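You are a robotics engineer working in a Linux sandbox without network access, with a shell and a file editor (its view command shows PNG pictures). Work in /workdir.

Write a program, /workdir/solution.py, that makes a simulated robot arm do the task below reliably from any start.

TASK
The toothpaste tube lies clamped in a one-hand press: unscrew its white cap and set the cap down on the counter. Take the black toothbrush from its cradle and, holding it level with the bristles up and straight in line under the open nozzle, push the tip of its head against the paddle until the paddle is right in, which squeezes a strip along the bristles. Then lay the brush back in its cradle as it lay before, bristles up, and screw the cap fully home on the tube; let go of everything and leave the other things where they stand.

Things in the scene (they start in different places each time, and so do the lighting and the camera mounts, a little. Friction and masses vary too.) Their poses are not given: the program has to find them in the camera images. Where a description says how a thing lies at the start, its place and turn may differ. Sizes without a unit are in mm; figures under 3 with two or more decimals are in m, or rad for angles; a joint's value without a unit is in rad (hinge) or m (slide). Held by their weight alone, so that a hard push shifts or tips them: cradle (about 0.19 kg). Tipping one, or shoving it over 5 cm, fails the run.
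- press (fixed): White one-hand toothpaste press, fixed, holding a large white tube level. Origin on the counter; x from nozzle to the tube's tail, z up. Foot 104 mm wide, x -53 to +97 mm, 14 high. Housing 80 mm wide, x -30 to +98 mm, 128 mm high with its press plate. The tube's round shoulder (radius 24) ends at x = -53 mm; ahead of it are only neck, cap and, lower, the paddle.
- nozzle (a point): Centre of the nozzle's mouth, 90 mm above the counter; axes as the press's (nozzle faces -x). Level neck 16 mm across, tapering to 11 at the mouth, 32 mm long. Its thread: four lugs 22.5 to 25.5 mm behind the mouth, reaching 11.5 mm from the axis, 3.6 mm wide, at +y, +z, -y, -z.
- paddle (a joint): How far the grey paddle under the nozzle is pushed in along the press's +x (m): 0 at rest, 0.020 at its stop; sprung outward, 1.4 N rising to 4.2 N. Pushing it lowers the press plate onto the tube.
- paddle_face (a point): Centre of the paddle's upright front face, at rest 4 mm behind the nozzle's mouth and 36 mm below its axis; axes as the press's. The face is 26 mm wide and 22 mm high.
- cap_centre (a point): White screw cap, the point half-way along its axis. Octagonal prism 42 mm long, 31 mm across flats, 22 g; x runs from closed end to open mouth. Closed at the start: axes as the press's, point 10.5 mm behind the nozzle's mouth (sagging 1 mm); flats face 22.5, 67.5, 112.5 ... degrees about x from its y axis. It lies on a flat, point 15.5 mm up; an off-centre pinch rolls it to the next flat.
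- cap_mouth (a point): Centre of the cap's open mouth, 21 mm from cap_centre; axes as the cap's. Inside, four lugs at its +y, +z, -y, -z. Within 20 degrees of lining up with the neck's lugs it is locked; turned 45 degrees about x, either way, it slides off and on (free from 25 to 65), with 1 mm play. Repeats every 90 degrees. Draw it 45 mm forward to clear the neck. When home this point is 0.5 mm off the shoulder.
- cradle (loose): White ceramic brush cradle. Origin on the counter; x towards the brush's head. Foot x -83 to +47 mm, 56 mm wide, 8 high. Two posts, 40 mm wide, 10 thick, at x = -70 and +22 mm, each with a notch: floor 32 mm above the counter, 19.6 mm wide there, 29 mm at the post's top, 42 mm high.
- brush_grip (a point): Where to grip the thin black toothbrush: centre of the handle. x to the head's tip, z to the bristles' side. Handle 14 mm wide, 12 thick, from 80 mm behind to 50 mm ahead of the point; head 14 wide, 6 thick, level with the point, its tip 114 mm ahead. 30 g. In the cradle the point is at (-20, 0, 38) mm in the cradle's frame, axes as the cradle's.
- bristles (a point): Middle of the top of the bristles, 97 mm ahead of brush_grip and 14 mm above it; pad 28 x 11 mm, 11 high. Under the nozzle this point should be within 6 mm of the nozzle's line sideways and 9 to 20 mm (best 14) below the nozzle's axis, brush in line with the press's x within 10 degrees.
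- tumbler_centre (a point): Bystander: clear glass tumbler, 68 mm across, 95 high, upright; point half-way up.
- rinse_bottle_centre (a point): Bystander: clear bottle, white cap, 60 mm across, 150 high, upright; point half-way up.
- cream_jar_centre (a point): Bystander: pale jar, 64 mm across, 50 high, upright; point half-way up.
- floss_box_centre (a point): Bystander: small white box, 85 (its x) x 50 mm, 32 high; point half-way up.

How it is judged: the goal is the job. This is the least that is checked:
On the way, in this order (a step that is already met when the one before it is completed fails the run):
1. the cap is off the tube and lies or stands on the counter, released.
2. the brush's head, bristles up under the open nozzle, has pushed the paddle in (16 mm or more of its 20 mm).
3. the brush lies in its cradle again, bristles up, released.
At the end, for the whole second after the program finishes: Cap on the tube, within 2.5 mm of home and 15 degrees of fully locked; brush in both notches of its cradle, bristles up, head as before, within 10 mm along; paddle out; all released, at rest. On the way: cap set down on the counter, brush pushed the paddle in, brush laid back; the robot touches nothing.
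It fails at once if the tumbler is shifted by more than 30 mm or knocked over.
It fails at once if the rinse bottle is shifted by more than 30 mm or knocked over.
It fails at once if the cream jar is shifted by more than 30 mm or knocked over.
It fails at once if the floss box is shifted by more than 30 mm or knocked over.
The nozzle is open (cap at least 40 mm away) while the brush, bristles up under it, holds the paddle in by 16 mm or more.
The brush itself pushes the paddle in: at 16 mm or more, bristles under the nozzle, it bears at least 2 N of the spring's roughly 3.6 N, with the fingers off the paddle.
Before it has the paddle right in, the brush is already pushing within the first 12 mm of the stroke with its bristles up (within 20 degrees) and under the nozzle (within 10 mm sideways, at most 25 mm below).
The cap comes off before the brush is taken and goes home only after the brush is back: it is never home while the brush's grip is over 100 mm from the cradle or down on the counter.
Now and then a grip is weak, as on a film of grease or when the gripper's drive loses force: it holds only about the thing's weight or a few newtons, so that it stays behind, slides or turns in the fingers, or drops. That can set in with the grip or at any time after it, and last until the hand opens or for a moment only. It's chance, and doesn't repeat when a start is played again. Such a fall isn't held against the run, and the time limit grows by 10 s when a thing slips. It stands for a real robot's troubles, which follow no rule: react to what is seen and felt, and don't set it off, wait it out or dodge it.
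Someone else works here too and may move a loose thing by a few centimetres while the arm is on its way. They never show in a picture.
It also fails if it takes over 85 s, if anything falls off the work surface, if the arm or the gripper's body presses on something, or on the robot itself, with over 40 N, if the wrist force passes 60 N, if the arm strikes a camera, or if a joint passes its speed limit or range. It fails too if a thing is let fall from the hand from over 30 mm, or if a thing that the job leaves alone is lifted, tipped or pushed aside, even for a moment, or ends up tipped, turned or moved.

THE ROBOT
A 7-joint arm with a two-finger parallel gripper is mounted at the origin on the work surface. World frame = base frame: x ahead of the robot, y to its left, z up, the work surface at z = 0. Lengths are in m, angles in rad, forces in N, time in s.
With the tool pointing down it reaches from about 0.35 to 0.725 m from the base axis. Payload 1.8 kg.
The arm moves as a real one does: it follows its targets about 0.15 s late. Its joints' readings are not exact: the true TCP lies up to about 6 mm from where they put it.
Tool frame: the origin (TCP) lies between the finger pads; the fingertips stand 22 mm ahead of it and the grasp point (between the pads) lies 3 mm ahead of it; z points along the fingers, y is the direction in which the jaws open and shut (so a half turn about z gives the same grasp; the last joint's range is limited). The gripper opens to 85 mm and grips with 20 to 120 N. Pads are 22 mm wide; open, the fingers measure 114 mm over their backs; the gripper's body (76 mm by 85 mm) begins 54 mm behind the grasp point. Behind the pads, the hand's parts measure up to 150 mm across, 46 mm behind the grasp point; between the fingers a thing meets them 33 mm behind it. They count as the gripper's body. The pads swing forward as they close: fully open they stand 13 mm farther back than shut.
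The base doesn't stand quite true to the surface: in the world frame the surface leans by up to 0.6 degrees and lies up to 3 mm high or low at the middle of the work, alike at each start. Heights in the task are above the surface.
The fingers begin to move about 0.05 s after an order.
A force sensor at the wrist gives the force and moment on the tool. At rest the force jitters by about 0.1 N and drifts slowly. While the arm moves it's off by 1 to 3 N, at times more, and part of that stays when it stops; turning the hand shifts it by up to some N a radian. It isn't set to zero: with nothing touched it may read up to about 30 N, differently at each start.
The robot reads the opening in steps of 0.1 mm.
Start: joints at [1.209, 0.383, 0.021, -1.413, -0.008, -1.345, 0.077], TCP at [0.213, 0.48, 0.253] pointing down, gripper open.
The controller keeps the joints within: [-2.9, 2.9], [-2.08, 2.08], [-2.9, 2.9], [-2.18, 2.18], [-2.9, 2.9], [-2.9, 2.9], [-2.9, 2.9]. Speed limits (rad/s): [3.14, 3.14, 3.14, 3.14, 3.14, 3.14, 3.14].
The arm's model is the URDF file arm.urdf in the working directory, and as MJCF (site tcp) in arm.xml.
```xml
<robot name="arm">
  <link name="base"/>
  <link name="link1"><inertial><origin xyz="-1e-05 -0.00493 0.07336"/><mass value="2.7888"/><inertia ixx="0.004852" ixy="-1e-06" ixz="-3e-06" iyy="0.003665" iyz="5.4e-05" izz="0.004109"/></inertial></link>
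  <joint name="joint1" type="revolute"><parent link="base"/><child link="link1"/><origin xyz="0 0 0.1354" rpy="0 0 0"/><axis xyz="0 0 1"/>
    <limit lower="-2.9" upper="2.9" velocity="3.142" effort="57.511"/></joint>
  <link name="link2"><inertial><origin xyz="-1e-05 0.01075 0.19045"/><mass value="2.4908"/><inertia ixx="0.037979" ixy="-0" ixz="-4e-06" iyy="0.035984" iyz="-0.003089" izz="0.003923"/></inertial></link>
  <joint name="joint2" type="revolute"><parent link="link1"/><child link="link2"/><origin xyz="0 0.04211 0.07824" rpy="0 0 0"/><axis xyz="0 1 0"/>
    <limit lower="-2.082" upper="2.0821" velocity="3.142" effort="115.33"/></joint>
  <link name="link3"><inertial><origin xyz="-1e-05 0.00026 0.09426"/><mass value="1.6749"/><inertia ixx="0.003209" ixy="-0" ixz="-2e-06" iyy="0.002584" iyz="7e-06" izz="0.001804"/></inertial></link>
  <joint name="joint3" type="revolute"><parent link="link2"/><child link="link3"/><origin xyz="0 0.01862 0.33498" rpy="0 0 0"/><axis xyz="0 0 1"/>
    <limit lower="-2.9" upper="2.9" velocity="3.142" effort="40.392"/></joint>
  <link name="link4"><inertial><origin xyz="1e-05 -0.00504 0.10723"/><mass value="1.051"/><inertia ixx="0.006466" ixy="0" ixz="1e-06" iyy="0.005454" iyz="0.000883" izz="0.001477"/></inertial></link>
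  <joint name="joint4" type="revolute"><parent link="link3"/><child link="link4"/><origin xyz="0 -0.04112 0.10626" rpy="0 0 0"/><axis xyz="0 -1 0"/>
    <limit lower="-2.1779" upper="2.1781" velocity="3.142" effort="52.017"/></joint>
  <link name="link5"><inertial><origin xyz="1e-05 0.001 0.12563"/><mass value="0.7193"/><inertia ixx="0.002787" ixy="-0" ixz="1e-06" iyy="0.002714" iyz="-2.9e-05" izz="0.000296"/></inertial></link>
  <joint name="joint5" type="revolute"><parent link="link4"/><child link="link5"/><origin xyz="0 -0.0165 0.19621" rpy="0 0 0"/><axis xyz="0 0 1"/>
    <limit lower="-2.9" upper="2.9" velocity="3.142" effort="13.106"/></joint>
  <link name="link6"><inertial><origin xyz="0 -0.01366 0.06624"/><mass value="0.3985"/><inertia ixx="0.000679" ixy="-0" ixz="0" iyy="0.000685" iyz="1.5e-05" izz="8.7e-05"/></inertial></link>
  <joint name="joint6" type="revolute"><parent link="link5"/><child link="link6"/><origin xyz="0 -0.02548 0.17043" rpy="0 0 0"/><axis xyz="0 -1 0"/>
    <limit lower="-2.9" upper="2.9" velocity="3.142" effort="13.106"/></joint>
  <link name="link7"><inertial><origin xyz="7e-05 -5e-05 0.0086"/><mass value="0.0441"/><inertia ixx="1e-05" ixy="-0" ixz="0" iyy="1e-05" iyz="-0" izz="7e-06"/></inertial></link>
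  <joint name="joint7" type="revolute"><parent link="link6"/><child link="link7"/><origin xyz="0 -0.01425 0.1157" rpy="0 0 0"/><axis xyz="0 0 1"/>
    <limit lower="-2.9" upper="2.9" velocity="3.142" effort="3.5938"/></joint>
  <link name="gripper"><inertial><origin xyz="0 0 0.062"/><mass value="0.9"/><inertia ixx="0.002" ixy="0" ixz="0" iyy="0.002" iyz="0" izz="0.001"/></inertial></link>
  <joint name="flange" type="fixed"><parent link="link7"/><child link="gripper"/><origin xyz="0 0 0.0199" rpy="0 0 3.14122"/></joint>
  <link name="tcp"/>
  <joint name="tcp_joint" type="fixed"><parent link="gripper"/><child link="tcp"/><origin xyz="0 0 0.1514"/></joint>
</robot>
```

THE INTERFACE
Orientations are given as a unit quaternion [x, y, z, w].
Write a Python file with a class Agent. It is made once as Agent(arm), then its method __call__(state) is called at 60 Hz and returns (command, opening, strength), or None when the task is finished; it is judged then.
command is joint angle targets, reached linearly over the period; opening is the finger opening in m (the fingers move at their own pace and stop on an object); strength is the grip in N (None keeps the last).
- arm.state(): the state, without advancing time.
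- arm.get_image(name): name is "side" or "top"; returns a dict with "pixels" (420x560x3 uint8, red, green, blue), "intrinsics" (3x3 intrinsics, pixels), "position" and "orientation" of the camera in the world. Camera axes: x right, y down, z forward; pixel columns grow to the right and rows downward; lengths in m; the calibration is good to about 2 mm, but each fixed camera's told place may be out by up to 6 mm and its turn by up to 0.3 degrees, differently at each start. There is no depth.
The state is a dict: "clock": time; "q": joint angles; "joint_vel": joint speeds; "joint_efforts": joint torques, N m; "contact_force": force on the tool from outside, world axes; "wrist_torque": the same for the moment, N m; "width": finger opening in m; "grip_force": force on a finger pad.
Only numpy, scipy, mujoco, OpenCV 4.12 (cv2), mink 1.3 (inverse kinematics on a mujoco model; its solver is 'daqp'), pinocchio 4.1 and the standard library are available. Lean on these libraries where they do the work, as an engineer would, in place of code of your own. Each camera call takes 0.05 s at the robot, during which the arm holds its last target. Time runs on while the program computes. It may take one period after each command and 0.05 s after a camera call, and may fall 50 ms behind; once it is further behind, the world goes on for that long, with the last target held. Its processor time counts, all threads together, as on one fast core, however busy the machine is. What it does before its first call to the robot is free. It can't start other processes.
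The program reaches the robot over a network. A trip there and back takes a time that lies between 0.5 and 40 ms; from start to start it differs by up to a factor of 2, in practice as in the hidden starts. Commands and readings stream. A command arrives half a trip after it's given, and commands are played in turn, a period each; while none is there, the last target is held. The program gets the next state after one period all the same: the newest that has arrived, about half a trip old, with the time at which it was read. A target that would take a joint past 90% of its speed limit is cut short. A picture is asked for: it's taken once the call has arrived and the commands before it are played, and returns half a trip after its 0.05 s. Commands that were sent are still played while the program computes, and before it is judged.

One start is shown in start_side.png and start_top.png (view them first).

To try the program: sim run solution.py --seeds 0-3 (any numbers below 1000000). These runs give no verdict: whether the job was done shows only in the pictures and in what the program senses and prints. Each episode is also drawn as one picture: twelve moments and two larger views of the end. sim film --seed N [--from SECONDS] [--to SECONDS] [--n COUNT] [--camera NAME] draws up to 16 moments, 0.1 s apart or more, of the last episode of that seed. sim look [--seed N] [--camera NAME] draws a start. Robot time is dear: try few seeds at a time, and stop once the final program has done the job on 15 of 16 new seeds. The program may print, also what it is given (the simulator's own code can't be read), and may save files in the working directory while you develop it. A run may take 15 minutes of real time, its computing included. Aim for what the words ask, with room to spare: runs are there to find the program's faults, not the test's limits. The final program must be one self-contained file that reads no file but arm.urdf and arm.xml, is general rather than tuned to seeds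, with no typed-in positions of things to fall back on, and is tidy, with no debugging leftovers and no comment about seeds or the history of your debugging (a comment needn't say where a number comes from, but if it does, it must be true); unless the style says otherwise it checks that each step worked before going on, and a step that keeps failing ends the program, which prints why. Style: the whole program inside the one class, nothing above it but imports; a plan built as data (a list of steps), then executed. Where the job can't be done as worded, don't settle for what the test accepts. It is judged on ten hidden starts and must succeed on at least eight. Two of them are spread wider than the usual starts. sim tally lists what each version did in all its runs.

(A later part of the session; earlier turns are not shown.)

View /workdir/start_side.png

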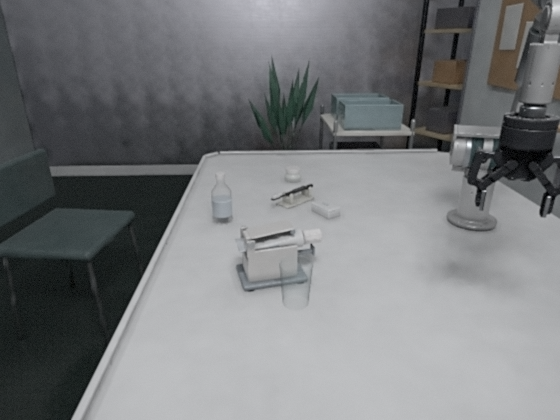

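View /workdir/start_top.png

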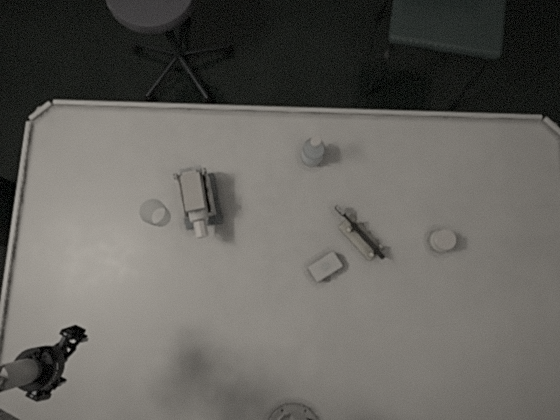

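```bash
cd /workdir; python pl.py 1 6.6 16 12; echo; python pl.py 3 12.5 15 12;  python pl.py 3 17 25 30
```

```text
6.67 touch z [-121.2   15.5  102.0    0.0    0.0    0.0] [ 0.4  0.3  0.5  0.1 -0.1 -0.1] F [-0.0 -0.3  0.1] w0.0 g0
6.87 touch x [-118.2   15.5  102.0    0.0    0.0    0.0] [-2.7  0.1  0.1 -0.0 -0.0  0.0] F [ 0.7  0.4 -0.3] w0.0 g0
7.07 touch x [-114.2   15.5  102.0    0.0    0.0    0.0] [-3.3  0.2 -0.1 -0.0 -0.0  0.1] F [ 0.6 -0.3 -0.3] w0.0 g0
7.27 touch x [-110.2   15.5  102.0    0.0    0.0    0.0] [-2.9  0.5 -0.0  0.1 -0.0  0.0] F [-0.0 -0.3 -0.4] w0.0 g0
7.47 touch x [-106.2   15.5  102.0    0.0    0.0    0.0] [-2.2  0.9 -0.0  0.1 -0.0  0.0] F [ 0.5  0.1  0.2] w0.0 g0
7.67 touch x [-102.2   15.5  102.0    0.0    0.0    0.0] [-3.6  0.3  0.0  0.1  0.1  0.0] F [-0.3 -0.6 -0.2] w0.0 g0
7.87 touch x [-98.2  15.5 102.0   0.0   0.0   0.0] [-7.7 -0.9 -0.2 -0.2  0.3  0.2] F [-2.4  2.8  0.9] w-0.0 g1
8.07 grip cap [-111.8   15.5  102.0    0.0    0.0    0.0] [ 6.1 -1.8 -0.5 -0.1  0.4  0.1] F [-3.3  3.3  2.2] w-0.0 g2
8.27 grip cap [-118.2   15.5  102.0    0.0    0.0    0.0] [ 8.3 -0.9 -0.8  0.1 -0.2 -0.2] F [-0.1  0.4 -0.1] w0.0 g0
8.47 grip cap [-118.2   15.5  117.2    0.0    0.0    0.0] [  2.1   0.6 -14.5   0.1  -0.0   0.0] F [ 0.6  0.1 -1.0] w0.0 g0
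8.67 grip cap [-118.2   15.5  147.0    0.0    0.0    0.0] [ -1.4   2.0 -26.0  -0.0   0.2   0.3] F [-0.3  0.8 -1.3] w0.0 g0
8.87 grip cap [-117.9   15.5  152.0    0.0    0.0    0.0] [-0.7  0.5 -5.2  0.0  0.0 -0.0] F [-0.3 -0.3  0.4] w0.0 g0
9.07 grip cap [-96.6  15.5 151.7   0.0   0.0   0.0] [-20.7   0.4   0.9  -0.1   0.0   0.1] F [-0.4  1.1 -0.7] w23.3 g0
9.27 grip cap [-62.4  15.5 148.9   0.0   0.0   0.0] [-33.2  -3.8   5.1  -0.4   0.2  -0.3] F [-1.1 -0.2 -0.4] w53.2 g0
9.47 grip cap [-56.0  15.5 122.0   0.0   0.0   0.0] [-3.8  0.4 24.5  0.3 -0.2 -0.2] F [ 0.4  0.6  0.4] w79.6 g0
9.67 grip cap [-56.0  15.5 101.4   0.0   0.0   0.0] [ 2.6 -1.4 18.7  0.1 -0.3 -0.3] F [ 0.9 -0.8 -0.6] w80.0 g0
9.87 grip cap [-56.0  15.5 101.0   0.0   0.0   0.0] [ 1.4 -0.2  2.2  0.1 -0.1 -0.0] F [ 0.7  0.1 -0.3] w80.0 g0
10.07 grip cap [-56.0  15.5 101.0   0.0   0.0   0.0] [ 0.4 -0.4  0.7  0.0 -0.1 -0.1] F [ 0.6  0.2 -0.3] w80.0 g0
10.27 shoulder [-56.0  15.5 101.0  -0.0   0.0  -0.0] [ 0.1 -0.2  0.3  0.0 -0.0 -0.0] F [ 0.1 -0.2 -0.2] w78.7 g0
10.47 shoulder [-56.4  14.7 101.2  -0.0   0.0   0.0] [-0.2 -1.9  0.7  0.2  0.1 -0.5] F [ 2.2 -3.5  2.1] w68.7 g1
10.67 shoulder [-59.4   9.6 102.7  -0.1   0.2  -0.0] [ 0.8 -1.3  0.3  0.3  0.0 -1.0] F [ 4.1 -6.1  2.4] w58.8 g2
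10.87 shoulder [-62.3   4.6 104.2  -0.1   0.4  -0.0] [ 0.7  0.4 -0.1 -0.5  0.1 -0.7] F [-2.2 -0.8  3.3] w48.7 g0
11.07 shoulder [-64.2   1.3 105.2   0.0   0.5  -0.0] [ 1.1  0.3 -0.6  0.0 -0.1 -0.5] F [ 3.4 -5.5  1.2] w38.8 g4
11.27 shoulder [-66.7  -2.9 106.4   0.1   0.6  -0.0] [ 3.5  3.2 -1.3 -0.2 -0.4 -0.1] F [ 3.8 -3.9  0.1] w35.1 g20
11.47 shoulder [-68.2  -5.4 107.1   0.1   0.6  -0.0] [ 5.0  5.6 -2.0 -0.3 -0.4  0.3] F [ 4.3 -2.5 -1.4] w35.0 g22
11.67 shoulder [-68.6  -6.0 107.3   0.3   0.6  -0.0] [ 5.3  6.1 -2.0 -0.6 -0.5  0.7] F [ 5.0 -0.4 -1.9] w34.9 g22
11.87 shoulder [-68.6  -6.0 107.3   0.4   0.6  -0.0] [ 5.3  6.0 -2.0 -0.6 -0.6  0.7] F [ 5.1 -0.0 -1.8] w34.9 g23
12.07 dy [-62.5  -3.1 104.3   0.2   0.3  -0.0] [-9.5 -1.1  2.2  0.0  1.0  0.3] F [-0.2 -0.0  0.1] w48.1 g0
12.27 dy [-56.0  -0.0 101.0   0.0   0.0   0.0] [-8.5 -2.9  1.8 -0.2  0.5  0.2] F [ 0.1  0.8 -0.8] w60.0 g0
12.47 dy [-66.2  -0.0 101.0   0.0   0.0   0.0] [ 9.7 -0.3  0.3  0.1  0.1 -0.1] F [-0.4  0.5  0.9] w60.0 g0
12.67 dy [-78.5   0.3 100.9   0.0   0.0  -1.7] [10.9 -0.0 -1.8  0.1  0.1  1.7] F [ 0.4 -0.4  1.4] w60.0 g0
12.87 dy [-78.5   2.0 100.1   0.0   0.0 -10.4] [-4.1 -3.9 -0.5 -0.6  0.3  7.6] F [ 0.4 -0.1 -0.4] w60.0 g0
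13.07 dy [-78.5   3.7  99.4   0.0   0.0 -20.0] [-5.3 -4.1 -0.5 -0.9  0.4  8.1] F [ 0.0  0.7  0.4] w60.0 g0
13.27 dy [-78.5   4.2  99.2   0.0   0.0 -22.5] [-2.2  0.1 -0.9 -0.5  0.3  2.6] F [ 1.1  1.6  0.3] w60.0 g0
13.47 dy [-78.5   4.2  99.2   0.0   0.0 -22.5] [-1.5  0.0 -0.6 -0.3  0.1  0.4] F [-0.4  0.4  0.8] w60.0 g0
13.67 dy [-78.5   4.2  99.2   0.0   0.0 -22.5] [-0.7 -0.1 -0.3 -0.1  0.0  0.1] F [ 0.3  0.8  0.4] w60.0 g0
13.87 close [-78.5   4.2  99.2   0.0  -0.0 -22.5] [-0.2  0.0 -0.1 -0.1  0.0  0.0] F [ 0.2  0.2  0.0] w57.0 g0
14.07 close [-78.5   4.2  99.2   0.0  -0.0 -22.5] [-0.0  0.1 -0.0 -0.0 -0.0  0.0] F [-0.1  0.1  0.1] w47.0 g0
14.27 close [-78.5   4.2  99.2   0.0   0.0 -22.5] [ 0.0  0.1 -0.1 -0.1 -0.0  0.0] F [-0.3  0.2  0.1] w37.0 g0
14.47 close [-78.3   4.7  98.9   0.1   0.0 -22.5] [-0.0  0.5 -0.3 -0.1 -0.0  0.1] F [-0.5  1.5 -0.7] w31.9 g20
14.67 close [-78.1   5.3  98.6   0.0  -0.0 -22.5] [-0.2 -0.1 -0.0  0.1  0.1  0.0] F [-0.4  1.2 -0.2] w31.2 g40
14.87 close [-78.0   5.5  98.5  -0.0  -0.0 -22.5] [-0.1 -0.3  0.1  0.1  0.0 -0.0] F [-0.4  0.7 -0.2] w31.2 g40
15.07 close [-77.9   5.6  98.4  -0.0  -0.0 -22.5] [ 0.0 -0.3  0.1  0.1  0.0 -0.0] F [-0.2  0.4 -0.2] w31.2 g40
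15.27 close [-77.9   5.6  98.4  -0.1  -0.0 -22.5] [ 0.1 -0.3  0.1  0.1  0.0 -0.1] F [-0.3  0.3 -0.2] w31.2 g40
15.47 gripped [-77.9   5.4  98.5  -0.1  -0.0 -21.5] [ 0.2 -0.0  0.2  0.0 -0.0 -1.0] F [-0.4 -0.3 -0.1] w31.2 g40
15.67 gripped [-78.4   4.1  98.7  -0.1   0.0 -15.7] [-0.5  2.3  0.7  0.1 -0.1 -5.1] F [ 0.4 -1.7 -3.8] w31.2 g40
15.87 gripped [-79.0   2.4  98.0  -0.1   0.0  -4.8] [-0.4  3.1  1.5  0.0  0.2 -9.5] F [-0.2 -1.6 -1.9] w31.2 g40

12.63 dy [-78.5   4.2  99.2   0.0   0.0 -22.5] [-1.1  1.4 -1.6 -0.7 -0.1  0.7] F [ 0.5  0.5 -0.4] w60.0 g0
12.83 dy [-78.5   4.2  99.2   0.0   0.0 -22.5] [-0.4  0.4 -0.6 -0.3 -0.1  0.2] F [-0.3  0.2 -0.3] w60.0 g0
13.03 close [-78.5   4.2  99.2   0.1   0.0 -22.5] [ 0.0  0.4 -0.3 -0.2 -0.1  0.1] F [ 0.1  0.0  0.1] w57.8 g0
13.23 close [-78.5   4.2  99.2   0.1   0.0 -22.5] [ 0.2  0.5 -0.2 -0.0 -0.0  0.1] F [-0.0  0.0 -0.1] w47.8 g0
13.43 close [-78.5   4.2  99.2   0.1   0.0 -22.5] [ 0.0  0.1 -0.0 -0.0 -0.0  0.0] F [ 0.2  0.1 -0.2] w37.8 g0
13.63 close [-78.5   4.2  99.2   0.0   0.0 -22.5] [ 0.1 -0.1  0.2  0.0 -0.0 -0.0] F [ 0.1  0.3  0.2] w31.9 g20
13.83 close [-78.5   4.2  99.2  -0.0   0.0 -22.5] [ 0.0 -0.1  0.3  0.1  0.0 -0.1] F [ 0.2  0.2  0.8] w31.2 g40
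14.03 close [-78.5   4.1  99.3  -0.0  -0.0 -22.5] [ 0.0 -0.0  0.2  0.1  0.0 -0.0] F [-0.1  0.5  1.0] w31.2 g40
14.23 close [-78.4   3.9  99.5  -0.0  -0.0 -22.5] [-0.1  0.2 -0.0  0.1  0.0 -0.0] F [ 0.2  0.4  0.9] w31.2 g40
14.43 close [-78.3   3.7  99.7  -0.0  -0.0 -22.5] [-0.2  0.4 -0.3  0.1  0.0 -0.0] F [ 0.4  0.3  1.1] w31.2 g40
14.63 gripped [-78.2   3.3 100.1  -0.0  -0.1 -21.8] [-0.3  0.8 -0.7  0.1  0.1 -0.8] F [ 0.2 -0.0  1.4] w31.2 g40
14.83 gripped [-78.1   1.8 100.9  -0.1  -0.1 -16.4] [-0.5  2.5 -1.1  0.1  0.0 -4.5] F [-0.4 -1.1  0.4] w31.2 g40
17.43 turned [-103.1   -3.5   99.9   -0.0   -0.0   22.5] [ 4.6  0.8 -0.2  0.1  0.1  0.0] F [-0.1 -0.0 -0.5] w31.2 g40
17.93 turned [-115.6   -3.5   99.8   -0.1    0.0   22.5] [ 4.3  0.1  0.0  0.0  0.0 -0.0] F [ 0.5  0.3 -0.3] w31.2 g40
18.43 pulled [-122.8   -3.7   99.8   -0.0    0.0   22.5] [ 0.1 -0.4  0.1 -0.1 -0.0 -0.0] F [ 0.4 -0.0 -0.0] w31.2 g40
18.93 pulled [-113.8   -3.7   99.8    0.0    0.0   22.5] [-4.6 -0.8  1.5 -0.1 -0.1 -0.1] F [-0.3 -0.2  0.3] w31.2 g40
19.43 pulled [-103.8   -3.7   99.8    0.0    0.0   22.5] [-3.4  0.2 -0.0  0.0  0.0  0.0] F [-0.6 -0.2  0.2] w31.2 g40
19.93 pulled [-93.8  -3.8  99.8  -0.0   0.0  22.5] [-3.3  0.1 -0.0  0.0 -0.0  0.0] F [-0.9  0.0  0.4] w31.2 g40
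20.43 pulled [-83.9  -3.8  99.8  -0.0   0.0  22.5] [-3.4  0.1 -0.0  0.0 -0.0  0.0] F [-0.5 -0.2 -0.3] w31.2 g40
20.93 pulled [-73.9  -3.7  99.8  -0.0  -0.0  22.5] [-4.2 -0.2 -0.1 -0.1  0.2 -0.0] F [-1.1  0.6  0.6] w31.2 g40
21.43 pulled [-73.7  -1.5 100.2   0.1  -0.4  22.5] [-4.2 -3.1 -0.8 -0.1  0.9  0.1] F [-8.1  2.6  3.5] w31.2 g40
21.93 pushed [-78.6  -3.6 101.2   0.3  -0.1  22.5] [ 0.7 -1.0 -1.8 -0.4  0.4 -0.1] F [-4.7  0.3  2.1] w31.2 g40
22.43 pushed [-82.1  -5.8 100.5   0.3   0.4  21.8] [ 2.9  1.3  0.1 -0.1 -0.4  0.8] F [-0.6 -0.1  0.3] w31.2 g40
22.93 pushed [-82.0  -1.3 101.3   0.2   0.3  -0.5] [ 0.7 -1.2 -0.2 -0.2 -0.3 10.8] F [ 0.1 -0.5  1.2] w31.2 g40
23.43 pushed [-82.2   0.1 101.5   0.6   0.2 -21.9] [ 0.0  3.3 -0.8 -1.1 -0.4  5.1] F [ 1.8 -2.1  0.2] w31.2 g41
23.93 pushed [-82.1  -0.8 101.7   0.7   0.4 -22.5] [ 0.0  4.6 -0.9 -0.3 -0.2  0.7] F [ 0.0  0.2 -3.0] w31.2 g41
24.43 locked [-87.5   4.2  99.8   0.1   0.1 -22.5] [ 5.3 -0.6  0.3  0.6 -0.2 -0.1] F [ 2.4  2.1  4.3] w31.2 g42
24.93 tugged [-80.5   5.6 102.1   0.6  -0.2 -22.5] [-2.0 -1.5 -1.7 -0.4 -0.3 -0.2] F [ 6.7 -2.9 -3.2] w31.2 g42
```

```bash
cd /workdir; cp solution.py v0.py; python - <<'E'
t=open('v0.py').read()
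head='''import itertools
from collections import Counter, deque
from types import SimpleNamespace

import cv2
import mink
import mujoco
import numpy as np
from scipy.optimize import minimize
from scipy.spatial import ConvexHull
from scipy.spatial.transform import Rotation


class Agent:
    """Uncaps the tube, pastes the brush, lays the brush back and caps the tube.

    Things are found by matching edge models to the pictures. The press is then gauged by touch, which also
    registers both cameras to the arm. Poses are 4x4 matrices. The hand's frame is the tool's turned half a
    turn about x, so that z is up when the fingers point down. Actions are generators, one yield a period.
    """

    class Fault(Exception):
        """A step found that it did not work."""

    DT = 1 / 60
    TRIES = 4
    FINGERTIP = 0.022
    PAD_HALF = 0.011
    GRIP_FORCE = 40
    JOINT_STIFFNESS = np.array([700, 1200, 300, 480, 55, 220, 30])

    CAP_HOME = (-0.0745, 0, 0.090)   # cap's centre in the press's frame
    CAP_END = -0.095                 # its closed end when pushed against the shoulder
    CAP_FLATS = 0.031
    CAP_GRIP = (-0.004, 0, 0.011)    # hand in the cap's frame: the fingertips stay off the counter
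    TWIST = np.pi / 8                # the hand rolls between -TWIST and +TWIST to turn the cap
    PADDLE_FACE = -0.081
    PADDLE_STROKE = 0.020
    BRUSH_WIDTH = 0.014
    BRUSH_TIP = 0.114
    BRUSH_SEAT = (-0.020, 0, 0.038)  # brush in the cradle's frame
    PASTE_HEIGHT = 0.0615            # of the brush's axis: bristles 14.5 mm below the nozzle's
    CARRY_HEIGHT = 0.118             # of the brush's axis: the fingertips clear the tumbler

    def __init__(self, arm):
        cv2.setNumThreads(1)
        self.arm = arm
        self.model = mujoco.MjModel.from_xml_path("arm.xml")
        self.sensed = mink.Configuration(self.model)
        self.ik = mink.Configuration(self.model)
        self.tool_task = mink.FrameTask("tcp", "site", 1.0, 0.1)
        self.elbow_task = mink.PostureTask(self.model, cost=[0, 0, 0.1, 0, 0, 0, 0])
        self.elbow_task.set_target(np.zeros(7))
        self.limits = [mink.ConfigurationLimit(self.model, min_distance_from_limits=0.025)]
        self.shapes = self.make_shapes()
        self.camera_shift = {"top": np.zeros(3), "side": np.zeros(3)}
        self.opening, self.strength = 0.085, 20
        self.force_zero = np.zeros(3)
        self.weakest_grip = 0.0
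        self.cap_grip = self.pose(*self.CAP_GRIP)
        self.neck_line = np.zeros(2)
        self.program = self.execute(self.make_plan())

    def __call__(self, state):
        self.state = state
        self.sensed.update(state["q"])
        self.hand = self.sensed.get_transform_frame_to_world("tcp", "site").as_matrix() * [1, -1, -1, 1]
        self.weakest_grip = min(self.weakest_grip, state["grip_force"])
        try:
            next(self.program)
        except StopIteration:
            return None
        self.tool_task.set_target(mink.SE3.from_matrix(self.target * [1, -1, -1, 1]))
        for _ in range(2):
            step = mink.solve_ik(self.ik, [self.tool_task, self.elbow_task], 1.0, "daqp", 1e-4, limits=self.limits)
            self.ik.integrate_inplace(step, 1.0)
        return self.ik.q.copy(), self.opening, self.strength

    def note(self, *a): pass  #DBG
#DBG
    # ------------------------------------------------------------------ plan

    def make_plan(self):
        """The steps in order, each with the steps to go through before it is tried again."""
        retake_brush = [self.stand_back, self.find_brush, self.take_brush]
        retake_cap = [self.stand_back, self.find_cap, self.take_cap]
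        return [
            (self.survey, []),
            (self.gauge_counter, []),
            (self.gauge_cap_end, []),
            (self.gauge_shoulder, []),
            (self.unscrew_cap, []),
            (self.set_cap_down, []),
            (self.find_brush, [self.stand_back]),
            (self.take_brush, [self.stand_back, self.find_brush]),
            (self.push_paddle, [self.lay_brush_back, *retake_brush]),
            (self.lay_brush_back, []),
            (self.find_cap, [self.stand_back]),
            (self.check_brush, [*retake_brush, self.present_brush, self.lay_brush_back, self.find_cap]),
            (self.take_cap, [self.stand_back, self.find_cap]),
            (self.put_cap_on, [self.set_cap_down, *retake_cap]),
            (self.lock_cap, []),
            (self.check_cap, [self.regrip_cap_on_neck, self.lock_cap]),
        ]

    def execute(self, plan):
        self.ik.update(self.state["q"])
        self.target = self.hand.copy()
        remedies = dict(plan)
        queue, faults = deque(step for step, _ in plan), Counter()
        while queue:
            step = queue.popleft()
            self.note(step.__name__)  #DBG
            try:
                yield from step()
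            except self.Fault as fault:
                faults[step] += 1
                if faults[step] == self.TRIES:
                    print(f"Giving up: {step.__name__} failed {self.TRIES} times; {fault}.")
                    return
                print(f"{step.__name__}: {fault}; trying again.")
                queue.extendleft(reversed([*remedies.get(step, []), step]))
        print("Done: brush pasted and back in its cradle, cap locked.")

    def require(self, condition, complaint):
        if not condition:
            raise self.Fault(complaint)

    # ------------------------------------------------------------------ steps: finding and gauging

    def survey(self):
        """Finds the press and the brush, and chooses a clear spot for the cap."""
        top, side = yield from self.look()
        guesses = [self.pose(x, y, 0, yaw) for x in (0.5, 0.6, 0.7) for y in np.arange(-0.35, 0.36, 0.1)
                   for yaw in np.radians(np.arange(-48, 49, 6))]
        _, rough = self.search("press", [top], guesses, 0.056, 0.004, stride=4)[0]
        score, self.press = self.fit("press", [top], rough, [0], [-0.002, 0.002], None, [-0.04, 0, 0.04])
        self.require(score > 0.42, "the press is not to be seen")
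        _, from_side = self.fit("press", [side], self.press, [-0.01, 0, 0.01], None, [-0.01, 0, 0.01])
        self.camera_shift["side"] += self.press[:3, 3] - from_side[:3, 3]
        self.backdrops = [top.slope, side.slope]
        self.outward = np.sign(self.press[1, 3] - self.spot_brush(top)[1, 3])
        self.park = self.clear_spot(top)
        self.note(' press', score, self.press, 'park', self.park)  #DBG

    def clear_spot(self, top):
        """A bare patch of counter in reach, ahead of the nozzle and beside the brush's way to it."""
        edges = np.linalg.norm(cv2.GaussianBlur(top.slope, (0, 0), 1.0), axis=2) > 0.018
        room = cv2.distanceTransform(np.uint8(~edges), cv2.DIST_L2, 5) * top.eye[2] / top.focus
        x, y = (a.ravel() for a in np.mgrid[-0.32:-0.1:0.01, -0.25:0.251:0.01])
        spots = self.place(self.press, np.c_[x, y, 0 * x])
        clearance = cv2.remap(np.float32(room), self.project(top, spots)[None], None, cv2.INTER_LINEAR)[0]
        cost = (np.hypot(x + 0.18, y - 0.07 * self.outward) + 0.2 * (abs(y) < 0.055)
                + 10 * (0.09 - clearance).clip(0) + 20 * (0.385 - np.hypot(*spots.T[:2])).clip(0))
        return self.press @ self.pose(x[cost.argmin()], y[cost.argmin()])

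    def register(self, axis, distance):
        """Shifts the cameras, and all that was seen through them, along an axis of the press."""
        self.note(' register', axis, distance)  #DBG
        for position in (self.press[:3, 3], self.park[:3, 3], *self.camera_shift.values()):
            position += self.press[:3, axis] * distance

    def gauge_counter(self):
        self.opening = 0
        yield from self.move(self.above(self.park, 0.19), self.above(self.park, self.FINGERTIP + 0.012))
        touch = yield from self.probe([0, 0, -1], 0.025, 0.013, 3.5)
        self.require(touch is not None, "the counter was not felt")
        self.register(2, touch[2, 3] - self.FINGERTIP - self.park[2, 3])

    def touch_cap_end(self, standoff):
        """Pushes the shut fingers against the cap's end; returns how far beyond its expected place it is."""
        expected = self.press @ self.pose(self.CAP_END - self.PAD_HALF, 0, 0.102)
        start = expected @ self.pose(-standoff)
        self.opening = 0
        yield from self.move(self.raised(0.125), self.above(start, 0.02), start)
        touch = yield from self.probe(self.press[:3, 0], standoff + 0.025, 0.02, 2.5)
        back = self.target @ self.pose(-0.012)
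        yield from self.move(back, self.above(back, 0.045), settle=False)
        self.require(touch is not None, "the cap's end was not felt")
        return self.relative(expected, touch)[0]

    def gauge_cap_end(self):
        self.register(0, (yield from self.touch_cap_end(0.018)))

    def gauge_shoulder(self):
        """Centres the hand on the tube's shoulder: an off-centre pinch on the cap itself would spin it."""
        pinch = self.press @ self.pose(-0.052, 0, 0.096)
        self.opening = 0.085
        yield from self.move(self.above(pinch, 0.05), pinch)
        for _ in itertools.chain(self.close(0.04), self.wait(0.25)):
            self.comply([0, 1, 0])
            yield
        self.register(1, self.relative(self.press, self.hand)[1])
        width, self.opening = self.state["width"], 0.058
        self.note(' width', width)  #DBG
        yield from self.move(self.press @ self.pose(-0.052, 0, 0.097), settle=False)
        self.require(0.043 < width < 0.051, "the fingers did not close on the tube's shoulder")

    # ------------------------------------------------------------------ steps: the cap

    def on_neck(self, roll, x=0.0, y=0.0, z=0.0):
        """The hand's pose when it holds the cap at an offset from home."""
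        return self.press @ self.pose(*self.CAP_HOME) @ self.pose(x, y, z, roll=roll) @ self.pose(*self.CAP_GRIP)

    def cap_offset(self):
        """The held cap's offset from home, in the press's axes."""
        return self.relative(self.press, self.hand @ np.linalg.inv(self.pose(*self.CAP_GRIP)))[:3] - self.CAP_HOME

    def grip_cap_on_neck(self, roll, x=0.0):
        yield from self.release(0.048)
        yield from self.move(self.on_neck(roll, x, 0, -0.001))
        for _ in self.grip():
            self.comply([0, 1, 1])
            yield

    def regrip_cap_on_neck(self):
        """Pushes a cap that was left on the neck as far on as it goes, and grips it there."""
        x = yield from self.touch_cap_end(0.035)
        self.opening = 0.048
        yield from self.move(self.on_neck(0, x, 0, 0.045), self.on_neck(0, x), settle=False)
        yield from self.grip_cap_on_neck(-self.TWIST, x)

    def unscrew_cap(self):
        if self.cap_offset()[2] > 0.03:
            yield from self.regrip_cap_on_neck()
        else:
            yield from self.release(0.048)
            yield from self.move(self.on_neck(0), settle=False)
            yield from self.grip_cap_on_neck(-self.TWIST)
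        self.require(self.holds(self.CAP_FLATS), "the fingers did not close on the cap")
        # A cap held by its corners is half-way between locked and free, and would be so again after 45 degrees.
        by_corners = self.state["width"] > 0.0317
        self.note(' gripped', self.state["width"], self.state["grip_force"], self.cap_offset()*1e3)  #DBG
        yield from self.twist(np.radians(33 if by_corners else 45))
        path = yield from self.slide(-0.052, 0.028, 6)
        self.note(' drawn', path[-1]*1e3, self.weakest_grip, self.state["width"])  #DBG
        if path[-1, 0] > -0.04:
            yield from self.slide(0, 0.02, 3)
            raise self.Fault("the cap does not slide off")
        self.neck_line = np.median(path[(path[:, 0] < -0.005) & (path[:, 0] > -0.022), 1:], axis=0)
        yield from self.move(self.on_neck(self.TWIST, -0.068, *self.neck_line), settle=False)
        if not self.holds(self.CAP_FLATS):
            yield from self.stand_back()
            self.cap = self.above(self.park, self.CAP_FLATS / 2)
            self.require(self.spot_cap((yield from self.look())) is not None, "the cap stayed on the neck")

    def set_cap_down(self):
        """Lowers the cap until the counter is felt; one that has slipped out is looked for on the counter."""
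        self.cap = self.above(self.park, self.CAP_FLATS / 2)
        down, touch = self.cap @ self.cap_grip, None
        if self.holds(self.CAP_FLATS):
            yield from self.move(self.above(down, 0.07), self.above(down, 0.007))
        if not self.holds(self.CAP_FLATS):
            yield from self.stand_back()
            self.require(self.spot_cap((yield from self.look())) is not None, "the cap fell out of sight")
            return
        touch = yield from self.probe([0, 0, -1], 0.014, 0.009, 2.5)
        self.require(touch is not None, "the counter was not felt under the cap")
        # Noting how deep the cap sits in the fingers lets it be taken again just as it came off the neck.
        deeper = touch[2, 3] - down[2, 3] - (self.state["width"] - 0.0302) / 2
        self.note(' deeper', deeper, self.neck_line*1e3, self.weakest_grip)  #DBG
        if abs(deeper) < 0.003 and self.weakest_grip > 15:
            self.cap_grip[2, 3] += deeper
        yield from self.release(0.048)
        yield from self.move(self.raised(0.13))

    def find_cap(self):
        """Finds the cap on the counter and brings the open hand over it."""
        self.require(self.spot_cap((yield from self.look())) is not None, "the cap is not to be seen")
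        self.opening = 0.054
        hover = self.cap_grasp() @ self.pose(z=0.045)
        yield from self.move(self.raised(0.17), self.above(hover, 0.1), hover)

    def cap_grasp(self):
        """The hand's pose on the lying cap; it leans back to reach a cap that lies close under the nozzle."""
        x, y = self.relative(self.press, self.cap)[:2]
        if x > -0.135 and abs(y) < 0.08 or x > -0.085:
            return self.cap @ self.pose(-0.006, 0, 0.011, pitch=-0.55)
        return self.cap @ self.cap_grip

    def take_cap(self):
        self.require(self.still_there("cap", self.cap, (yield from self.look())), "the cap has been moved")
        grasp = self.cap_grasp()
        yield from self.move(grasp)
        for _ in range(3):
            yield from self.grip()
            self.note(' gripped', self.state["width"], self.state["grip_force"])  #DBG
            if self.state["width"] < 0.0307:
                break
            yield from self.release(0.042)
        if not self.holds(self.CAP_FLATS):
            yield from self.release(0.054)
            yield from self.move(grasp @ self.pose(z=0.08), settle=False)
            raise self.Fault("the fingers did not close on the cap's flats")
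        if self.coords(grasp)[4] < -0.1:
            down = self.above(self.park, self.CAP_FLATS / 2) @ np.linalg.inv(self.cap) @ grasp
            clear = self.pose(*(-0.05 * self.press[:2, 0]), 0.008) @ grasp
            yield from self.move(self.above(grasp, 0.006), clear, self.above(down, 0.04), self.above(down, 0.001))
            yield from self.release(0.048)
            self.cap = self.above(self.park, self.CAP_FLATS / 2)
            raise self.Fault("the cap had to be fetched from under the nozzle first")

    def put_cap_on(self):
        y, z = self.neck_line
        clear = self.on_neck(self.TWIST, -0.066, y, z)
        yield from self.move(self.raised(0.095), clear, self.on_neck(self.TWIST, -0.046, y, z))
        for lift in (0, 0.003):
            if not self.holds(self.CAP_FLATS) or self.weakest_grip < 15:
                break
            if lift:
                yield from self.move(self.on_neck(self.TWIST, -0.042, y, z + lift))
            path = yield from self.slide(-0.012, 0.02, 4)
            self.note(' on', path[-1]*1e3, self.state["width"], self.weakest_grip)  #DBG
            if path[-1, 0] > -0.014 and self.holds(self.CAP_FLATS):
                return
            yield from self.slide(-0.038, 0.025, 6)
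        yield from self.move(clear, settle=False)
        raise self.Fault("the cap slipped or does not go onto the neck")

    def lock_cap(self):
        """Pushes the cap home, turns it, and proves the lock with a tug."""
        # A cap that rolled to the next flat meets the neck's lugs: it goes home on the first turn, locks on the next.
        for _ in range(2):
            before = (yield from self.slide(0.007, 0.014, 3.5, patience=0.35))[-1, 0]
            self.note(' home', self.cap_offset()*1e3, self.force())  #DBG
            roll = -np.sign(self.coords(self.target)[5]) * self.TWIST
            yield from self.twist(2 * roll, push=3)
            home = self.cap_offset()[0]
            self.note(' turned', self.cap_offset()*1e3, self.state["width"], self.weakest_grip)  #DBG
            if home - before < 0.005:
                break
        locked = yield from self.tug(home)
        if not locked or self.weakest_grip < 15:
            yield from self.grip_cap_on_neck(roll, -0.002)
            locked = yield from self.tug(self.cap_offset()[0])
        self.require(locked, "the cap is not locked")
        self.note(' locked', self.cap_offset()*1e3, self.force() @ self.press[:3, :3], self.state["width"], self.coords(self.hand)[5]*57.3)  #DBG
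        yield from self.release(0.05)
        yield from self.move(self.target @ self.pose(-0.004, 0, 0.055), settle=False)

    def tug(self, home):
        """Pulls at the cap and pushes it home again; returns whether it held."""
        path = yield from self.slide(home - 0.008, 0.02, 7, patience=0.3)
        self.note(' tug', path[-1]*1e3, self.force() @ self.press[:3, :3])  #DBG
        yield from self.slide(home + 0.005, 0.018, 3.5, patience=0.5)
        return path[-1, 0] > home - 0.0075

    def check_cap(self):
        yield from self.stand_back()
        views = yield from self.look()
        home = self.press @ self.pose(*self.CAP_HOME) @ self.pose(z=-0.001, roll=self.TWIST)
        score, seen = self.fit("cap", views, home, [-0.009, -0.004, 0])
        self.note(' final', score, self.relative(home, seen)*1e3)  #DBG
        self.require(score > 0.2 and self.relative(home, seen)[0] > -0.004, "the cap is not seen at home")

    # ------------------------------------------------------------------ steps: the brush

    def find_brush(self):
        top, _ = yield from self.look()
        self.brush = self.spot_brush(top)
        self.cradle = self.brush @ np.linalg.inv(self.pose(*self.BRUSH_SEAT))
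        self.note(' brush', self.brush)  #DBG

    def paste_pose(self, travel):
        """The brush in line under the nozzle, its tip this far past the resting paddle's face."""
        return self.press @ self.pose(self.PADDLE_FACE + travel - self.BRUSH_TIP, 0, self.PASTE_HEIGHT)

    def take_brush(self):
        # Leaning the hand keeps the wrist in reach when the press stands close to the robot.
        lean = np.clip((0.375 - np.hypot(*self.paste_pose(-0.035)[:2, 3])) / 0.25, 0, 0.45)
        self.brush_grip = self.pose(0.002, pitch=lean) @ self.pose(z=0.006)
        grasp = self.brush @ self.brush_grip
        self.opening = 0.034
        yield from self.move(self.raised(0.17), self.above(grasp, 0.125), self.above(grasp, 0.045))
        self.require(self.still_there("brush", self.brush, (yield from self.look())), "the brush has been moved")
        yield from self.move(grasp)
        yield from self.grip()
        self.note(' gripped', self.state["width"], self.state["grip_force"], self.force())  #DBG
        if not self.holds(self.BRUSH_WIDTH):
            yield from self.release(self.state["width"] + 0.015)
            raise self.Fault("the fingers did not close on the brush's handle")

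    def brush_route(self):
        """Hand poses from over the brush's place, round the front of the press, to over the paste pose."""
        near, far = (self.pose(*pose[:2, 3], self.CARRY_HEIGHT, self.coords(pose)[3]) @ self.brush_grip
                     for pose in (self.paste_pose(-0.035), self.brush))
        drawn_in = far.copy()
        drawn_in[:2, 3] *= min(1, (np.hypot(*near[:2, 3]) + 0.02) / np.hypot(*far[:2, 3]))
        return [far, drawn_in, near]

    def present_brush(self):
        """Brings the brush in front of the paddle and measures how it sits in the fingers."""
        yield from self.move(*self.brush_route(), self.paste_pose(-0.016) @ self.brush_grip)
        yield from self.measure_brush_grip()

    def measure_brush_grip(self):
        self.views = yield from self.look()
        if self.holds(self.BRUSH_WIDTH):
            expected = self.hand @ np.linalg.inv(self.brush_grip)
            score, seen = self.fit("brush", self.views[1:], expected, [-0.02, 0], None, [-0.005, 0], None, [0])
            self.note(' in hand', score, np.linalg.inv(expected) @ seen, self.weakest_grip)  #DBG
            self.brush_grip = np.linalg.inv(seen) @ self.hand

    def push_paddle(self):
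        taken = self.brush_grip
        yield from self.present_brush()
        self.require(self.holds(self.BRUSH_WIDTH), "the brush is no longer in the hand")
        self.require(self.state["grip_force"] > 15 and abs(self.relative(taken, self.brush_grip)[4]) < 0.15,
                     "the brush is slipping")
        ready = self.paste_pose(-0.014) @ self.brush_grip
        yield from self.move(ready)
        touch = yield from self.probe(self.press[:3, 0], 0.06, 0.018, 8, travel=0.014 + self.PADDLE_STROKE + 0.008)
        self.note(' pushed', self.relative(self.paste_pose(0), self.hand @ np.linalg.inv(self.brush_grip))*1e3, self.force() @ self.press[:3, :3], self.weakest_grip)  #DBG
        yield from self.wait(0.3)
        yield from self.look()  #DBG
        yield from self.move(self.paste_pose(-0.018) @ self.brush_grip)
        grip = self.brush_grip
        yield from self.measure_brush_grip()
        self.require(touch is not None and self.holds(self.BRUSH_WIDTH), "the paddle's stop was not felt")
        stroke = self.relative(self.paste_pose(0), touch @ np.linalg.inv(self.brush_grip))[0]
        self.require(stroke > self.PADDLE_STROKE - 0.007, "the brush was stopped short")

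    def lay_brush_back(self):
        if not self.holds(self.BRUSH_WIDTH):
            return
        down = self.cradle @ self.pose(*self.BRUSH_SEAT) @ self.brush_grip
        yield from self.move(*self.brush_route()[::-1], self.above(down, 0.035))
        self.still_there("cradle", self.cradle, (yield from self.look()))
        yield from self.move(self.above(down, 0.012))
        touch = yield from self.probe([0, 0, -1], 0.02, 0.014, 2.5)
        self.note(' laid', None if touch is None else touch[2, 3] - down[2, 3], self.weakest_grip)  #DBG
        yield from self.release(0.034)
        yield from self.move(self.raised(0.15))

    def check_brush(self):
        top, _ = yield from self.look()
        error = self.relative(self.cradle @ self.pose(*self.BRUSH_SEAT), self.spot_brush(top))
        self.note(' brush error', error*1e3)  #DBG

    def stand_back(self):
        """Swings the arm out of the cameras' way."""
        bearing = self.outward * 1.25
        yield from self.move(self.raised(0.19), self.pose(yaw=bearing) @ self.pose(0.38, 0, 0.2, -bearing / 2))

    # ------------------------------------------------------------------ poses

    @staticmethod
    def pose(x=0.0, y=0.0, z=0.0, yaw=0.0, pitch=0.0, roll=0.0):
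        pose = np.eye(4)
        pose[:3, :3] = Rotation.from_euler("ZYX", [yaw, pitch, roll]).as_matrix()
        pose[:3, 3] = x, y, z
        return pose

    @staticmethod
    def coords(pose):
        return np.r_[pose[:3, 3], Rotation.from_matrix(pose[:3, :3]).as_euler("ZYX")]

    @staticmethod
    def place(pose, points):
        return np.asarray(points) @ pose[:3, :3].T + pose[:3, 3]

    def relative(self, frame, pose):
        return self.coords(np.linalg.inv(frame) @ pose)

    def above(self, pose, height):
        return self.pose(z=height) @ pose

    def raised(self, z):
        return self.above(self.target, max(0, z - self.target[2, 3]))

    # ------------------------------------------------------------------ motion

    @staticmethod
    def ease(u):
        u = np.clip(u, 0, 1)
        return u ** 3 * (10 - 15 * u + 6 * u * u)

    def wait(self, seconds):
        for _ in range(round(seconds / self.DT)):
            yield

    def move(self, *poses, settle=True):
        """Moves through the poses on arcs about the base, rounding the corners."""
        points = np.array([self.coords(pose) for pose in (self.target, *poses)])
        steps = np.diff(points, axis=0)
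        size = np.maximum(np.linalg.norm(steps[:, :3], axis=1), 0.3 * abs(steps[:, 3:]).max(axis=1))
        lasts = 0.15 + 1.8 * np.sqrt(size)
        starts = np.r_[0, np.cumsum(lasts[:-1] - 0.55 * np.minimum(lasts[:-1], lasts[1:]))]
        points[:, :2] = np.c_[np.hypot(points[:, 0], points[:, 1]), np.arctan2(points[:, 1], points[:, 0])]
        for t in np.arange(0, starts[-1] + lasts[-1], self.DT) + self.DT:
            radius, bearing, *rest = points[0] + self.ease((t - starts) / lasts) @ np.diff(points, axis=0)
            self.target = self.pose(radius * np.cos(bearing), radius * np.sin(bearing), *rest)
            yield
        if settle:
            yield from self.settle()

    def settle(self):
        """Waits for the arm to catch up with its target, and zeroes the force reading."""
        yield from self.wait(0.17)
        readings, calm = [], 0
        while calm < 6 and len(readings) < 36:
            readings.append(self.state["contact_force"])
            calm = calm + 1 if np.linalg.norm(self.hand[:3, 3] - self.target[:3, 3]) < 0.001 else 0
            yield
        self.force_zero = np.mean(readings[-6:], axis=0)

    def force(self):
        return self.state["contact_force"] - self.force_zero

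    def probe(self, direction, distance, speed, limit, travel=np.inf):
        """Advances until resisted; returns the hand's pose then, or None if nothing was felt."""
        direction, start, felt = np.array(direction, float), self.hand[:3, 3], 0
        steps = round(distance / speed / self.DT)
        for i in range(steps + 12):
            felt = felt + 1 if -self.force() @ direction > limit else 0
            if felt == 2:
                self.target[:3, 3] -= direction * min(i * self.DT, 0.17) * speed
                return self.hand
            if (self.hand[:3, 3] - start) @ direction > travel:
                break
            if i < steps:
                self.target[:3, 3] += direction * speed * self.DT
            yield
        return None

    def comply(self, axes, speed=0.0, push=0.0):
        """One period of giving way to the force along the given axes of the press, keeping the hand in line.

        With a speed, the hand also runs along the press's x, and presses with the force `push` once resisted.
        """
        turn = np.kron(np.eye(2), self.press[:3, :3].T @ self.hand[:3, :3] * [1, -1, -1])
        jacobian = turn @ self.sensed.get_frame_jacobian("tcp", "site")
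        admittance = 3 * jacobian / self.JOINT_STIFFNESS @ jacobian[:3].T
        force = self.force() @ self.press[:3, :3]
        velocity = admittance @ ((force - force.clip(-0.5, 0.5)) * axes)
        velocity[:3] *= axes
        if speed:
            load = -force[0] * np.sign(speed)
            free = np.clip((push - load) / 2, 0, 1)
            velocity[0] += speed * free
            velocity += np.clip(load - 1, 0, 1) * admittance[:, 0] * np.sign(speed) * (push - load)
        target = self.coords(self.target)
        target[:3] += self.press[:3, :3] @ velocity[:3].clip(-0.04, 0.04) * self.DT
        target[3:5] += (velocity[[5, 4]] - 2 * self.relative(self.press, self.hand)[3:5]) * self.DT
        self.target = self.pose(*target)

    def slide(self, goal, speed, push, patience=0.8):
        """Slides the cap along the neck until it reaches the goal or is held up; returns its path."""
        path, loaded, count = [self.cap_offset()], 0, round(patience / self.DT)
        way = np.sign(goal - path[0][0])
        while way * (goal - path[-1][0]) > 0 and len(path) < 270:
            loaded = loaded + 1 if -way * self.force() @ self.press[:3, 0] > 0.6 * push else 0
            if loaded > count and way * (path[-1][0] - path[-count][0]) < 0.0007:
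                break
            self.comply([0, 1, 1], way * speed, push)
            yield
            path.append(self.cap_offset())
        return np.array(path)

    def twist(self, angle, push=0.0):
        """Rolls the hand about the cap's axis, pressing the cap home if asked to."""
        grip = self.pose(*self.CAP_GRIP)
        for step in np.diff(self.ease(np.arange(0, 1.8, self.DT) / 1.35)) * angle:
            self.target = self.target @ np.linalg.inv(grip) @ self.pose(roll=step) @ grip
            self.comply([0, 1, 1], 0.012 if push and self.cap_offset()[0] < 0.007 else 0, push)
            yield

    def close(self, speed):
        self.opening, self.strength = self.state["width"], 20
        while self.opening > max(0, self.state["width"] - 0.011):
            self.opening = max(0, self.opening - speed * self.DT)
            yield

    def grip(self):
        """Closes gently, then firmly; a grip that comes out weak is let go and taken again."""
        for _ in range(3):
            yield from self.close(0.05)
            self.opening, self.strength = 0, self.GRIP_FORCE
            yield from self.wait(0.25)
            if self.state["grip_force"] > 15 or self.state["width"] < 0.005:
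                break
            self.note(' WEAK at grip')  #DBG
            yield from self.release(self.state["width"] + 0.015)
        self.weakest_grip = self.state["grip_force"]

    def release(self, opening):
        if self.state["width"] < opening - 0.002:
            for self.opening in np.linspace(self.state["width"] - 0.002, opening, 20):
                yield
            yield from self.wait(0.12)
        self.opening = opening

    def holds(self, width):
        return abs(self.state["width"] - width) < 0.004

    # ------------------------------------------------------------------ vision

'''
a=t.index('    @staticmethod\n    def box'); b=t.index('    def look(')
shapes=t[a:b]
a=t.index('    def project'); b=t.index('    def refine')
mid=t[a:b]
look='''    def look(self):
        """The top and the side view, each averaged over two pictures."""
        views = [self.make_view(name, [self.arm.get_image(name) for _ in range(2)]) for name in ("top", "side")]
        yield
        return views

    def make_view(self, name, shots):
        """A camera's projection, and its picture's shade and slope relative to the local light, arm blanked out."""
        eye, intrinsics = shots[0]["position"] + self.camera_shift[name], shots[0]["intrinsics"]
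        axes = Rotation.from_quat(shots[0]["orientation"]).as_matrix()
        view = SimpleNamespace(eye=eye, focus=intrinsics[0, 0], matrix=intrinsics @ np.c_[axes.T, -axes.T @ eye])
        grey = np.mean([cv2.cvtColor(np.float32(shot["pixels"]), cv2.COLOR_RGB2GRAY) for shot in shots], axis=0)
        grey = cv2.GaussianBlur(grey, (0, 0), 0.6)
        light = cv2.blur(np.float32(cv2.medianBlur(np.uint8(grey), 41)), (15, 15)) + 5
        view.shade = grey / light
        view.slope = np.dstack([cv2.Scharr(grey, -1, 1, 0), cv2.Scharr(grey, -1, 0, 1)]) / (32 * light[..., None])
        view.hidden = self.arm_mask(view)
        view.shade[view.hidden], view.slope[view.hidden] = 1, 0
        return view

    def arm_mask(self, view):
        mask, half = np.zeros(view.shade.shape, np.uint8), self.state["width"] * 500
        for part in (self.box(-16, 16, -half - 14, half + 14, -25, 0) + self.box(-24, 24, -68, 68, 45, 80),
                     self.box(-44, 44, -46, 46, 55, 160)):
            corners = self.project(view, self.place(self.hand, np.array(part) / 1000))
            cv2.fillConvexPoly(mask, cv2.convexHull(np.int32(corners.round())), 1)
        joints = self.sensed.data.xpos[1:]
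        for point in np.linspace(joints[:-1], joints[1:], 10).reshape(-1, 3):
            depth = self.place(view.matrix, point)[2]
            cv2.circle(mask, np.int32(self.project(view, point)).tolist(), int(0.055 * view.focus / depth), 1, -1)
        return mask > 0

'''
tail='''    def fit(self, thing, views, guess, *starts):
        """Best (score, pose) near the guess. `starts` lists, for x, y, z, yaw and pitch in the guess's frame,
        the offsets to start from, or None for a coordinate that is fixed."""
        free = [i for i, offsets in enumerate(starts) if offsets is not None]
        units = np.array([0.003, 0.003, 0.003, 0.03, 0.03])[free]
        outlines = [self.outline(thing, view, guess) for view in views]

        def moved(x):
            return guess @ self.pose(*(x * units @ np.eye(6)[free]))

        def cost(x):
            pose = moved(x)
            return -np.mean([self.match(view, outline, self.project(view, self.place(pose, outline.points)))
                             for view, outline in zip(views, outlines)])

        simplex = np.eye(len(free) + 1)[:, 1:]
        best = min((minimize(cost, start / units, method="Nelder-Mead",
                             options={"initial_simplex": start / units + simplex, "xatol": 0.03, "fatol": 1e-3})
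                    for start in itertools.product(*(starts[i] for i in free))), key=lambda result: result.fun)
        return -best.fun, moved(best.x)

    def spot_brush(self, top):
        """The brush's pose, from the dark blobs of the top view."""
        z = self.press[2, 3] + self.BRUSH_SEAT[2]
        _, labels, stats, _ = cv2.connectedComponentsWithStats(np.uint8(top.shade < 0.55))
        guesses = []
        for label in np.flatnonzero((stats[:, cv2.CC_STAT_AREA] > 60) & (stats[:, cv2.CC_STAT_AREA] < 900)):
            rows, columns = np.nonzero(labels == label)
            rays = np.c_[columns, rows, np.ones(len(rows))] @ np.linalg.inv(top.matrix[:, :3]).T
            points = (top.eye + rays * (z - top.eye[2]) / rays[:, 2:])[:, :2]
            centre = points.mean(axis=0)
            if np.hypot(*centre) < 0.8 and np.hypot(*(centre - self.place(self.press, [0.03, 0, 0])[:2])) > 0.08:
                dx, dy = np.linalg.eigh(np.cov(points.T))[1][:, 1]
                guesses += [self.pose(*centre, z, np.arctan2(s * dy, s * dx)) @ self.pose(0.01) for s in (1, -1)]
        hits = [self.fit("brush", [top], pose, [-0.003, 0.003], [0], None, [0])
                for _, pose in self.search("brush", [top], guesses, 0.024, 0.002)[:2]]
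        score, pose = max(hits, key=lambda hit: hit[0], default=(0, None))
        self.note(' spot brush', [h[0] for h in hits])  #DBG
        self.require(score > 0.22, "the brush is not to be seen")
        return pose

    def changes(self, views):
        """The views without the edges that were there at the start."""
        return [SimpleNamespace(**{**vars(view), "slope": (view.slope - backdrop) * ~view.hidden[..., None]})
                for view, backdrop in zip(views, self.backdrops)]

    def spot_cap(self, views):
        """Looks for the cap on the counter, first where it was left; notes and returns its pose, if seen."""
        views = self.changes(views)
        for offsets in ([0], [-0.12, 0, 0.12]):
            guesses = [self.cap @ self.pose(x, y, 0, yaw) for x in offsets for y in offsets
                       for yaw in np.radians(np.arange(-90, 90, 15))]
            hits = self.search("cap", views, guesses, 0.06, 0.003, stride=2)
            score, pose = max((self.fit("cap", views, pose, [0], [0], None, [0]) for _, pose in hits[:3]),
                              key=lambda hit: hit[0])
            self.note(' spot cap', score, np.linalg.inv(self.cap) @ pose)  #DBG
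            if score > 0.25:
                self.cap = pose
                return pose
        return None

    def still_there(self, thing, pose, views):
        hits = self.search(thing, views, [pose @ self.pose(yaw=yaw) for yaw in (-0.2, -0.1, 0, 0.1, 0.2)], 0.05, 0.003, stride=2)
        far = self.fit(thing, views, hits[0][1], [0], [0], None, [0])
        near = self.fit(thing, views, pose, [0], [0], None, [0])
        self.note(' still', thing, near[0], np.linalg.inv(pose) @ near[1], far[0], np.linalg.inv(pose) @ far[1])  #DBG
        return True
'''
open('solution.py','w').write(head+shapes+look+mid+tail)
E
./go.sh 0-3
```

```text
seed 0: ran (3.17 s, 1.61 s of it while the program computed)
  peaks (forces smoothed over 0.04 s; joint_speed as a share of its limit): {'wrist_N': 0.33, 'joint_speed': 0.05}
  printed:
    0.0 survey
    Traceback (most recent call last):
      File "/workdir/dev.py", line 808, in __call__
        try: r=super().__call__(st)
               ~~~~~~~~~~~~~~~~^^^^
      File "/workdir/dev.py", line 70, in __call__
        next(self.program)
        ~~~~^^^^^^^^^^^^^^
      File "/workdir/dev.py", line 115, in execute
        yield from step()
      File "/workdir/dev.py", line 142, in survey
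        self.outward = np.sign(self.press[1, 3] - self.spot_brush(top)[1, 3])
                                                  ~~~~~~~~~~~~~~~^^^^^
      File "/workdir/dev.py", line 758, in spot_brush
        for _, pose in self.search("brush", [top], guesses, 0.024, 0.002)[:2]]
                       ~~~~~~~~~~~^^^^^^^^^^^^^^^^^^^^^^^^^^^^^^^^^^^^^^^
    TypeError: Agent.search() missing 1 required positional argument: 'stride'
    
    TAG 35706913
seed 1: ran (3.23 s, 1.63 s of it while the program computed)
  peaks (forces smoothed over 0.04 s; joint_speed as a share of its limit): {'wrist_N': 0.35, 'joint_speed': 0.05}
  printed:
    0.0 survey
    Traceback (most recent call last):
      File "/workdir/dev.py", line 808, in __call__
        try: r=super().__call__(st)
               ~~~~~~~~~~~~~~~~^^^^
      File "/workdir/dev.py", line 70, in __call__
        next(self.program)
        ~~~~^^^^^^^^^^^^^^
      File "/workdir/dev.py", line 115, in execute
        yield from step()
      File "/workdir/dev.py", line 142, in survey
        self.outward = np.sign(self.press[1, 3] - self.spot_brush(top)[1, 3])
                                                  ~~~~~~~~~~~~~~~^^^^^
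      File "/workdir/dev.py", line 758, in spot_brush
        for _, pose in self.search("brush", [top], guesses, 0.024, 0.002)[:2]]
                       ~~~~~~~~~~~^^^^^^^^^^^^^^^^^^^^^^^^^^^^^^^^^^^^^^^
    TypeError: Agent.search() missing 1 required positional argument: 'stride'
    
    TAG 33871325
seed 2: ran (3.18 s, 1.59 s of it while the program computed)
  peaks (forces smoothed over 0.04 s; joint_speed as a share of its limit): {'wrist_N': 0.35, 'joint_speed': 0.05}
  printed:
    0.0 survey
    Traceback (most recent call last):
      File "/workdir/dev.py", line 808, in __call__
        try: r=super().__call__(st)
               ~~~~~~~~~~~~~~~~^^^^
      File "/workdir/dev.py", line 70, in __call__
        next(self.program)
        ~~~~^^^^^^^^^^^^^^
      File "/workdir/dev.py", line 115, in execute
        yield from step()
      File "/workdir/dev.py", line 142, in survey
        self.outward = np.sign(self.press[1, 3] - self.spot_brush(top)[1, 3])
                                                  ~~~~~~~~~~~~~~~^^^^^
      File "/workdir/dev.py", line 758, in spot_brush
        for _, pose in self.search("brush", [top], guesses, 0.024, 0.002)[:2]]
                       ~~~~~~~~~~~^^^^^^^^^^^^^^^^^^^^^^^^^^^^^^^^^^^^^^^
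    TypeError: Agent.search() missing 1 required positional argument: 'stride'
    
    TAG 34999241
seed 3: ran (3.28 s, 1.68 s of it while the program computed)
  peaks (forces smoothed over 0.04 s; joint_speed as a share of its limit): {'wrist_N': 0.35, 'joint_speed': 0.05}
  printed:
    0.0 survey
    Traceback (most recent call last):
      File "/workdir/dev.py", line 808, in __call__
        try: r=super().__call__(st)
               ~~~~~~~~~~~~~~~~^^^^
      File "/workdir/dev.py", line 70, in __call__
        next(self.program)
        ~~~~^^^^^^^^^^^^^^
      File "/workdir/dev.py", line 115, in execute
        yield from step()
      File "/workdir/dev.py", line 142, in survey
        self.outward = np.sign(self.press[1, 3] - self.spot_brush(top)[1, 3])
                                                  ~~~~~~~~~~~~~~~^^^^^
      File "/workdir/dev.py", line 758, in spot_brush
        for _, pose in self.search("brush", [top], guesses, 0.024, 0.002)[:2]]
                       ~~~~~~~~~~~^^^^^^^^^^^^^^^^^^^^^^^^^^^^^^^^^^^^^^^
    TypeError: Agent.search() missing 1 required positional argument: 'stride'
    
    TAG 36407118
seed 0 drawn, picture: /workdir/pics/film_40_0.png
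seed 1 drawn, picture: /workdir/pics/film_40_1.png
seed 2 drawn, picture: /workdir/pics/film_40_2.png
seed 3 drawn, picture: /workdir/pics/film_40_3.png
4 run
```

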